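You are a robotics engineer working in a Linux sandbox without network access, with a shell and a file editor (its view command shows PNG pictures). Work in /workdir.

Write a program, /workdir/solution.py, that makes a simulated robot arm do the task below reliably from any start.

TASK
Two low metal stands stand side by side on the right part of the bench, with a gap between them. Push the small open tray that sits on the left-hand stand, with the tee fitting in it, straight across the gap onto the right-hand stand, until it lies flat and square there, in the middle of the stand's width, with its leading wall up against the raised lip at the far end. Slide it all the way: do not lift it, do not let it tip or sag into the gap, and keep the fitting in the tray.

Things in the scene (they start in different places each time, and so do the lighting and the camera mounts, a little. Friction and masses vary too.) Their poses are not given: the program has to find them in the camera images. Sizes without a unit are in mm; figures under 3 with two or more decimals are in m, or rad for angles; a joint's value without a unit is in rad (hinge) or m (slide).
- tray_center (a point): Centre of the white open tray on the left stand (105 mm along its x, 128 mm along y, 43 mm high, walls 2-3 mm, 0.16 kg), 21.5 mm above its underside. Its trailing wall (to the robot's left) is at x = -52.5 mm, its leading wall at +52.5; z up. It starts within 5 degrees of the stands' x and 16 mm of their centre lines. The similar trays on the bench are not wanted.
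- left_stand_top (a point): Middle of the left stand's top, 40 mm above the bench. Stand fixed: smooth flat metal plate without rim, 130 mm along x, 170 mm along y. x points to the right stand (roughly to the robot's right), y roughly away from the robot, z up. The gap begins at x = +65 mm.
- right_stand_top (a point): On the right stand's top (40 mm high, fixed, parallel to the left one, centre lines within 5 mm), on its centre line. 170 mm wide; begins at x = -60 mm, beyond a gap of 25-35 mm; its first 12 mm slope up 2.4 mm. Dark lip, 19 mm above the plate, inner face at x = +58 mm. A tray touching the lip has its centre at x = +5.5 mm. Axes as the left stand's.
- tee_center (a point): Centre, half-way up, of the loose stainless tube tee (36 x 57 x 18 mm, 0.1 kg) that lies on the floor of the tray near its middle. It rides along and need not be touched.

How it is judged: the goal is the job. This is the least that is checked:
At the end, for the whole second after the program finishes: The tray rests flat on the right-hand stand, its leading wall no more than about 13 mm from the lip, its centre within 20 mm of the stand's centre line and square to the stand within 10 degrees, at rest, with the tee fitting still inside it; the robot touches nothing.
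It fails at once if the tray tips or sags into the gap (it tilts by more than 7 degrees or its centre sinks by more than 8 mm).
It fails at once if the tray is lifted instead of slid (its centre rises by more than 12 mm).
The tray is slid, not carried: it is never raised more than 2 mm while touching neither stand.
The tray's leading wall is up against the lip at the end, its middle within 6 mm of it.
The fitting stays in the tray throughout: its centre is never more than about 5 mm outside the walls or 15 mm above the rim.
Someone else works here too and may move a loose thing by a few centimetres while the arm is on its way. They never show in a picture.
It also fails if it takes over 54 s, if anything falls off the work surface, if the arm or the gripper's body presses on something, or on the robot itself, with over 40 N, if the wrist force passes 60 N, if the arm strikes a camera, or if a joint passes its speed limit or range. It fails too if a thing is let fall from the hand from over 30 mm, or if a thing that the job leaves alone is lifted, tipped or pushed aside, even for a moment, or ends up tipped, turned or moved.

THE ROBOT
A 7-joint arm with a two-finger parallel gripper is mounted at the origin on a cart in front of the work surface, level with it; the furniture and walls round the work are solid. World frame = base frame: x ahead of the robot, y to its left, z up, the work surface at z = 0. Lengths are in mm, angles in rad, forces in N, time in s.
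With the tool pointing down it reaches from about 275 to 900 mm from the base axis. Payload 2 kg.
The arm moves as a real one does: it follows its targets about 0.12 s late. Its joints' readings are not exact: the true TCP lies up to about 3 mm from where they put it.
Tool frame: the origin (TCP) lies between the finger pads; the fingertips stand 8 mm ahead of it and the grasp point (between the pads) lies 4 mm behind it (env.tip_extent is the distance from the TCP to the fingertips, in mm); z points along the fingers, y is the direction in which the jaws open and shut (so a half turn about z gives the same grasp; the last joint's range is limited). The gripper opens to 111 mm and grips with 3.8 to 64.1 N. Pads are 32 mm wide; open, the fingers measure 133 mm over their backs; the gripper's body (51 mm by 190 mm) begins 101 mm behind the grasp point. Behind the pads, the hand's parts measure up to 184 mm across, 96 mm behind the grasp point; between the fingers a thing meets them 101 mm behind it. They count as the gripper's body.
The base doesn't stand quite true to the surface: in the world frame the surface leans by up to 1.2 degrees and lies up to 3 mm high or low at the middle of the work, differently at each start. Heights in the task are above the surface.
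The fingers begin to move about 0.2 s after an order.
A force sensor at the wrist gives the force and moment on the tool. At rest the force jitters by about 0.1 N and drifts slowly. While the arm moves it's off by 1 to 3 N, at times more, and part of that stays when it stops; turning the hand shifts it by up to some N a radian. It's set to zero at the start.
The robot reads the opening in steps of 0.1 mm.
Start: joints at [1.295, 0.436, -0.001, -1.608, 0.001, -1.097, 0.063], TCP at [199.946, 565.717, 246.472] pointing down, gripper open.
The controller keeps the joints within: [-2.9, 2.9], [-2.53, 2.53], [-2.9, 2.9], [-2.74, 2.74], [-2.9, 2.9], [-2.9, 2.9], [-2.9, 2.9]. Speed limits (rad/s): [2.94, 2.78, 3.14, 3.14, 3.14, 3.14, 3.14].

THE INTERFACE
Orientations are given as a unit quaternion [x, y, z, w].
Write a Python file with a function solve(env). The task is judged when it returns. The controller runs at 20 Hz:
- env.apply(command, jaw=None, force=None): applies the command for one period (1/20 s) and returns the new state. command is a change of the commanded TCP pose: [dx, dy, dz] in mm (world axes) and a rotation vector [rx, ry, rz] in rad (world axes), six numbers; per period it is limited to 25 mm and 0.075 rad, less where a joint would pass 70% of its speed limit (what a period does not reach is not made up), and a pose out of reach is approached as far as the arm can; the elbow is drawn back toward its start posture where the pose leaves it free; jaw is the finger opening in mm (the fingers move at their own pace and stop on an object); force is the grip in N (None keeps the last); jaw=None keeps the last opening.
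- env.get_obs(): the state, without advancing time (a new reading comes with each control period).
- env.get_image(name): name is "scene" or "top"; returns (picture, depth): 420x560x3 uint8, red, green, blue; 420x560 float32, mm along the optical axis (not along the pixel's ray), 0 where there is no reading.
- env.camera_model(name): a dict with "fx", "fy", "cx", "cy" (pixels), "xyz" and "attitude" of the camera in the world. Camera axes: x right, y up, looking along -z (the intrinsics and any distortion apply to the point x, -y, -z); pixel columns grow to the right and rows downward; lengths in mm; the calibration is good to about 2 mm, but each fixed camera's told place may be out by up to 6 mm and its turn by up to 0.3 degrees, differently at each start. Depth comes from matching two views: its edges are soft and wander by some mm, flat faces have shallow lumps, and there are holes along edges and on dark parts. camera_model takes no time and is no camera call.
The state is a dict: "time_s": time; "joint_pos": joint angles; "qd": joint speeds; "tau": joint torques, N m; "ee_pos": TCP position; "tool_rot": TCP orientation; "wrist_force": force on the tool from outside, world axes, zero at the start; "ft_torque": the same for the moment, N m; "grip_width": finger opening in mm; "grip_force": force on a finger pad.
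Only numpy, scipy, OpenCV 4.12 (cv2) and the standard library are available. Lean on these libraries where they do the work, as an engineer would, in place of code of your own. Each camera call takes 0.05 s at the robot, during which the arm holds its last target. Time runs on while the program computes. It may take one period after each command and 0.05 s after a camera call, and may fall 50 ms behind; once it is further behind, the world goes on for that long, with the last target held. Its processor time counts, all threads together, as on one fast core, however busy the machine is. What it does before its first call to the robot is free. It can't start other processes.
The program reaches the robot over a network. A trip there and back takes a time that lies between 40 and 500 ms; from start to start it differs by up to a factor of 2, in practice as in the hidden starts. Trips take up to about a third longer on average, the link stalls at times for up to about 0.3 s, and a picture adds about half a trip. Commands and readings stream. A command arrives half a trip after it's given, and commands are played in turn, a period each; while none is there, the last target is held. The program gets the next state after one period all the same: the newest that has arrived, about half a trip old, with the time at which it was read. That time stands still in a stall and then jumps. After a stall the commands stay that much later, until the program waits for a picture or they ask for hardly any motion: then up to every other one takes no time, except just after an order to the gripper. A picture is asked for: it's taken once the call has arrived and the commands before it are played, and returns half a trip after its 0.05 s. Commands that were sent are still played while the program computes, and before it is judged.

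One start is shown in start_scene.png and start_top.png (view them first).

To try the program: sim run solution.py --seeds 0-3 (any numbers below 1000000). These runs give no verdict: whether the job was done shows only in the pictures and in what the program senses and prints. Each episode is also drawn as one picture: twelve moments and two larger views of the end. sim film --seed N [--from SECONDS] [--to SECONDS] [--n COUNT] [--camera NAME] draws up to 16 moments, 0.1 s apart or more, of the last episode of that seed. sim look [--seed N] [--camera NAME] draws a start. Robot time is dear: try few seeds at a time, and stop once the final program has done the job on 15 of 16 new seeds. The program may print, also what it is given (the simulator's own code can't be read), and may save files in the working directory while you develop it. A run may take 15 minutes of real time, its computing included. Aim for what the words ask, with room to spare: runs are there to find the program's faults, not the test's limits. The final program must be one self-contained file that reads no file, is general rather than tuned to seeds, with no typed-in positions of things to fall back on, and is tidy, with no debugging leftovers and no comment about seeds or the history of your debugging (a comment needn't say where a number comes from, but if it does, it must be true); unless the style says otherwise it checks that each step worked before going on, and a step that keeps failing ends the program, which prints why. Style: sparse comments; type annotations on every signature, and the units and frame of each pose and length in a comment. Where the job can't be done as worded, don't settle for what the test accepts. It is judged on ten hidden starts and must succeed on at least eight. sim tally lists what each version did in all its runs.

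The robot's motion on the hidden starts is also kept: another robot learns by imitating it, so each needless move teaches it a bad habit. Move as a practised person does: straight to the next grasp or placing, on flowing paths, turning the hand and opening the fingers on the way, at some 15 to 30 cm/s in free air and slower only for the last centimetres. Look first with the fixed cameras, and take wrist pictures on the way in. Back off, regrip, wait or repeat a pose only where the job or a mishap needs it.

View /workdir/start_scene.png

View /workdir/start_top.png

```bash
cd /workdir; ls -la; sim --help; sim run --help; sim look --help
```

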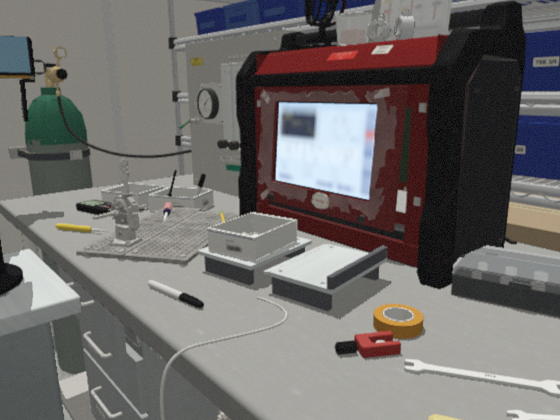

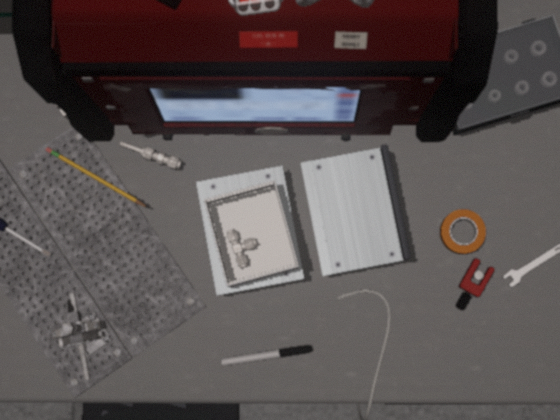

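```text
total 748
drwxr-xr-x  3 agent agent   4096 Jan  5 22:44 .
drwxr-xr-x 23 root  root    4096 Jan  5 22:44 ..
drwxr-xr-x  2 agent agent   4096 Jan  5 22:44 pics
-rw-r--r--  1 agent agent 394617 Jan  1  1970 start_scene.png
-rw-r--r--  1 agent agent 352650 Jan  1  1970 start_top.png
usage: sim [-h] {run,look,film,tally} ...

positional arguments:
  {run,look,film,tally}

options:
  -h, --help            show this help message and exit
usage: sim run [-h] [--seeds SEEDS] [--film] program

positional arguments:
  program

options:
  -h, --help     show this help message and exit
  --seeds SEEDS
  --film
usage: sim look [-h] [--seed SEED] [--camera CAMERA]

options:
  -h, --help       show this help message and exit
  --seed SEED
  --camera CAMERA
```

```bash
cd /workdir; mkdir -p data; cat > grab.py <<'E'
import numpy as np, pickle, os
def solve(env):
    d={'obs':env.get_obs()}
    for n in ('top','scene'):
        d[n+'_m']=env.camera_model(n)
        d[n]=[]
        for k in range(2):
            d[n].append(env.get_image(n)); print(env.get_obs()['time_s'])
    print(d['obs'],d['top_m'],d['scene_m'],env.tip_extent, [a for a in dir(env) if a[0]!='_'])
    pickle.dump(d,open('data/d_%.3f.pkl'%d['top_m']['xyz'][0],'wb'))
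E
time sim run grab.py --seeds 0-5; ls data pics
```

```text
seed 0: ran (2.82 s)
  peaks (forces smoothed over 0.04 s; joint_speed as a share of its limit): {'wrist_N': 0.02, 'joint_speed': 0.0}
  printed:
    0.2667
    0.6417
    1.0167
    1.4083
    {'time_s': 0.0, 'joint_pos': array([ 1.29539835e+00,  4.36981400e-01, -1.12439476e-03, -1.60899755e+00,
            7.21154634e-04, -1.09711128e+00,  6.30053584e-02]), 'qd': array([-0.00114967, -0.00049324, -0.00088534, -0.00068737,  0.00041288,
            0.00372569,  0.0004474 ]), 'tau': array([-6.54642844e-02, -3.97659065e+01, -2.16096940e+00,  1.38003880e+01,
           -6.98401224e-01, -3.35987237e-02,  1.07978000e-02]), 'ee_pos': array([199.74100321, 565.28539695, 245.75565108]), 'tool_rot': array([ 8.16471802e-01,  5.77384818e-01, -6.34726431e-04,  4.05500473e-04]), 'wrist_force': array([0., 0., 0.]), 'ft_torque': array([-0.00269619, -0.001744  , -0.0040555 ]), 'grip_force': 0.0, 'grip_width': 111.11999999999999} {'fx': 943.9512500522613, 'fy': 943.9512500522613, 'cx': 287.1348740687574, 'cy': 214.04352074081933, 'xyz': array([ 312.310891  , -306.32373763, 1396.22538025]), 'attitude': array([ 0.04786206, -0.03103806, -0.70549358,  0.70641679])} {'fx': 480.5198157615012, 'fy': 480.5198157615012, 'cx': 276.7249549254122, 'cy': 213.05995976169746, 'xyz': array([ -57.93186413, -947.60031351,  305.14049461]), 'attitude': array([ 0.58101443, -0.1843034 , -0.26970103,  0.74546351])} 8.0 ['Unreachable', 'apply', 'camera_model', 'get_image', 'get_obs', 'tip_extent']
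seed 1: ran (3.24 s)
  peaks (forces smoothed over 0.04 s; joint_speed as a share of its limit): {'wrist_N': 0.03, 'joint_speed': 0.0}
  printed:
    0.3333
    0.8333
    1.3167
    1.8
    {'time_s': 0.0, 'joint_pos': array([ 1.29541817e+00,  4.36299084e-01, -1.12805394e-03, -1.60900942e+00,
            7.34025719e-04, -1.09712307e+00,  6.29984047e-02]), 'qd': array([-0.0009814 , -0.00021215,  0.00094493,  0.00103704,  0.00087758,
           -0.00021801,  0.00057161]), 'tau': array([-6.88922801e-01, -4.46605580e+01, -2.27769631e+00,  1.39803089e+01,
           -7.27698738e-01,  2.54564438e-02,  1.05978260e-02]), 'ee_pos': array([199.73634588, 565.31953831, 246.15907059]), 'tool_rot': array([ 8.16466870e-01,  5.77392126e-01, -3.81738026e-04,  1.94586284e-04]), 'wrist_force': array([0., 0., 0.]), 'ft_torque': array([ 0.00400201, -0.0091564 ,  0.00270902]), 'grip_force': 0.0, 'grip_width': 111.11999999999999} {'fx': 943.9512500522613, 'fy': 943.9512500522613, 'cx': 287.1348740687574, 'cy': 214.04352074081933, 'xyz': array([ 334.6241261 , -299.94877835, 1391.06673279]), 'attitude': array([-0.02758078,  0.02237815,  0.71358766, -0.69966504])} {'fx': 480.5198157615012, 'fy': 480.5198157615012, 'cx': 276.7249549254122, 'cy': 213.05995976169746, 'xyz': array([ -36.62402039, -925.43323917,  320.89079851]), 'attitude': array([ 0.56809871, -0.19110899, -0.26757495,  0.7544169 ])} 8.0 ['Unreachable', 'apply', 'camera_model', 'get_image', 'get_obs', 'tip_extent']
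seed 2: ran (2.68 s)
  peaks (forces smoothed over 0.04 s; joint_speed as a share of its limit): {'wrist_N': 0.03, 'joint_speed': 0.0}
  printed:
    0.2417
    0.6
    0.9333
    1.2833
    {'time_s': 0.0, 'joint_pos': array([ 1.29540270e+00,  4.36987517e-01, -1.12772257e-03, -1.60899737e+00,
            7.15135252e-04, -1.09709364e+00,  6.30009305e-02]), 'qd': array([ 6.88323971e-04,  4.09547633e-04,  6.45846495e-04, -9.76079002e-04,
            4.05816396e-04,  2.61904754e-04, -7.19561891e-05]), 'tau': array([ 8.08920121e-02, -3.99285318e+01, -2.14014700e+00,  1.37652249e+01,
           -6.85215702e-01, -4.42171389e-02, -1.90374313e-03]), 'ee_pos': array([199.74368153, 565.290627  , 245.75249869]), 'tool_rot': array([ 8.16469349e-01,  5.77388296e-01, -6.28045254e-04,  4.04461250e-04]), 'wrist_force': array([0., 0., 0.]), 'ft_torque': array([ 0.00100789,  0.00525823, -0.00286383]), 'grip_force': 0.0, 'grip_width': 111.11999999999999} {'fx': 943.9512500522613, 'fy': 943.9512500522613, 'cx': 287.1348740687574, 'cy': 214.04352074081933, 'xyz': array([ 292.88811159, -328.66203998, 1416.45360783]), 'attitude': array([-0.05090727,  0.02795585,  0.71680906, -0.69484653])} {'fx': 480.5198157615012, 'fy': 480.5198157615012, 'cx': 276.7249549254122, 'cy': 213.05995976169746, 'xyz': array([ -63.80237318, -948.79571386,  306.66988919]), 'attitude': array([ 0.57275274, -0.19696196, -0.26023423,  0.75195641])} 8.0 ['Unreachable', 'apply', 'camera_model', 'get_image', 'get_obs', 'tip_extent']
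seed 3: ran (3.34 s)
  peaks (forces smoothed over 0.04 s; joint_speed as a share of its limit): {'wrist_N': 0.04, 'joint_speed': 0.0}
  printed:
    0.3417
    0.8583
    1.3667
    1.8833
    {'time_s': 0.0, 'joint_pos': array([ 1.29538174e+00,  4.36984354e-01, -1.13983389e-03, -1.60899917e+00,
            7.08601402e-04, -1.09710035e+00,  6.30021602e-02]), 'qd': array([ 0.00028077,  0.0005263 , -0.00026842, -0.00065277,  0.00011515,
           -0.00035048,  0.00014058]), 'tau': array([ 7.71246414e-01, -3.97746142e+01, -1.82246301e+00,  1.37849111e+01,
           -6.37390887e-01, -2.45017746e-02,  1.30598230e-02]), 'ee_pos': array([199.76290479, 565.27981436, 245.75466909]), 'tool_rot': array([ 8.16478061e-01,  5.77375973e-01, -6.26698688e-04,  4.10383477e-04]), 'wrist_force': array([0., 0., 0.]), 'ft_torque': array([-0.00266351, -0.00370276, -0.00566216]), 'grip_force': 0.0, 'grip_width': 111.11999999999999} {'fx': 943.9512500522613, 'fy': 943.9512500522613, 'cx': 287.1348740687574, 'cy': 214.04352074081933, 'xyz': array([ 285.12700394, -317.5421411 , 1407.43686339]), 'attitude': array([-0.0487426 ,  0.03221795,  0.71063606, -0.70112949])} {'fx': 480.5198157615012, 'fy': 480.5198157615012, 'cx': 276.7249549254122, 'cy': 213.05995976169746, 'xyz': array([ -59.37170579, -934.59332973,  306.34240281]), 'attitude': array([ 0.57555432, -0.20589961, -0.23700489,  0.75509686])} 8.0 ['Unreachable', 'apply', 'camera_model', 'get_image', 'get_obs', 'tip_extent']
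seed 4: ran (2.56 s)
  peaks (forces smoothed over 0.04 s; joint_speed as a share of its limit): {'wrist_N': 0.04, 'joint_speed': 0.0}
  printed:
    0.2333
    0.5417
    0.8583
    1.1583
    {'time_s': 0.0, 'joint_pos': array([ 1.29541390e+00,  4.36971087e-01, -1.12861195e-03, -1.60900464e+00,
            7.30244726e-04, -1.09712582e+00,  6.29944137e-02]), 'qd': array([-2.89178554e-04, -4.28704551e-04, -6.26056046e-04,  1.64666110e-04,
            5.61007491e-04, -4.17260146e-05, -3.23578205e-04]), 'tau': array([-4.93964096e-01, -3.90057086e+01, -2.20536493e+00,  1.39728217e+01,
           -7.25586811e-01,  3.81332099e-02, -4.71723244e-03]), 'ee_pos': array([199.72937394, 565.28001774, 245.75899666]), 'tool_rot': array([ 8.16466452e-01,  5.77392377e-01, -6.41111472e-04,  4.06594047e-04]), 'wrist_force': array([0., 0., 0.]), 'ft_torque': array([ 0.01051699, -0.00755374,  0.01129405]), 'grip_force': 0.0, 'grip_width': 111.11999999999999} {'fx': 943.9512500522613, 'fy': 943.9512500522613, 'cx': 287.1348740687574, 'cy': 214.04352074081933, 'xyz': array([ 330.09572509, -298.36850641, 1390.21497158]), 'attitude': array([-0.03741114,  0.03480328,  0.71781358, -0.69435783])} {'fx': 480.5198157615012, 'fy': 480.5198157615012, 'cx': 276.7249549254122, 'cy': 213.05995976169746, 'xyz': array([ -42.65026885, -920.77646981,  344.90111898]), 'attitude': array([ 0.55309475, -0.19172073, -0.26811636,  0.76514245])} 8.0 ['Unreachable', 'apply', 'camera_model', 'get_image', 'get_obs', 'tip_extent']
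seed 5: ran (2.88 s)
  peaks (forces smoothed over 0.04 s; joint_speed as a share of its limit): {'wrist_N': 0.04, 'joint_speed': 0.0}
  printed:
    0.2667
    0.6667
    1.0583
    1.4583
    {'time_s': 0.0, 'joint_pos': array([ 1.29540373e+00,  4.36985465e-01, -1.12847502e-03, -1.60900126e+00,
            7.24413508e-04, -1.09709755e+00,  6.29933937e-02]), 'qd': array([-0.00057989, -0.00103423,  0.00048959, -0.00036832,  0.00072797,
           -0.00089671, -0.00071433]), 'tau': array([-7.09568001e-02, -4.00326288e+01, -2.21138651e+00,  1.37269227e+01,
           -7.05142258e-01, -5.02134787e-02,  1.55626015e-02]), 'ee_pos': array([199.73976638, 565.28800575, 245.75189848]), 'tool_rot': array([ 8.16468297e-01,  5.77389780e-01, -6.32771524e-04,  4.03170944e-04]), 'wrist_force': array([0., 0., 0.]), 'ft_torque': array([-0.00088881,  0.00237905,  0.00381365]), 'grip_force': 0.0, 'grip_width': 111.11999999999999} {'fx': 943.9512500522613, 'fy': 943.9512500522613, 'cx': 287.1348740687574, 'cy': 214.04352074081933, 'xyz': array([ 288.74090521, -327.39994408, 1414.48734452]), 'attitude': array([-0.05219472,  0.03199166,  0.7133656 , -0.698113  ])} {'fx': 480.5198157615012, 'fy': 480.5198157615012, 'cx': 276.7249549254122, 'cy': 213.05995976169746, 'xyz': array([ -51.02558891, -921.74143613,  299.35294612]), 'attitude': array([ 0.58736543, -0.19911723, -0.27084942,  0.73620294])} 8.0 ['Unreachable', 'apply', 'camera_model', 'get_image', 'get_obs', 'tip_extent']
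6 run
data:
d_285.127.pkl
d_288.741.pkl
d_292.888.pkl
d_312.311.pkl
d_330.096.pkl
d_334.624.pkl

pics:

real	0m24.194s
user	0m0.048s
sys	0m0.013s
```

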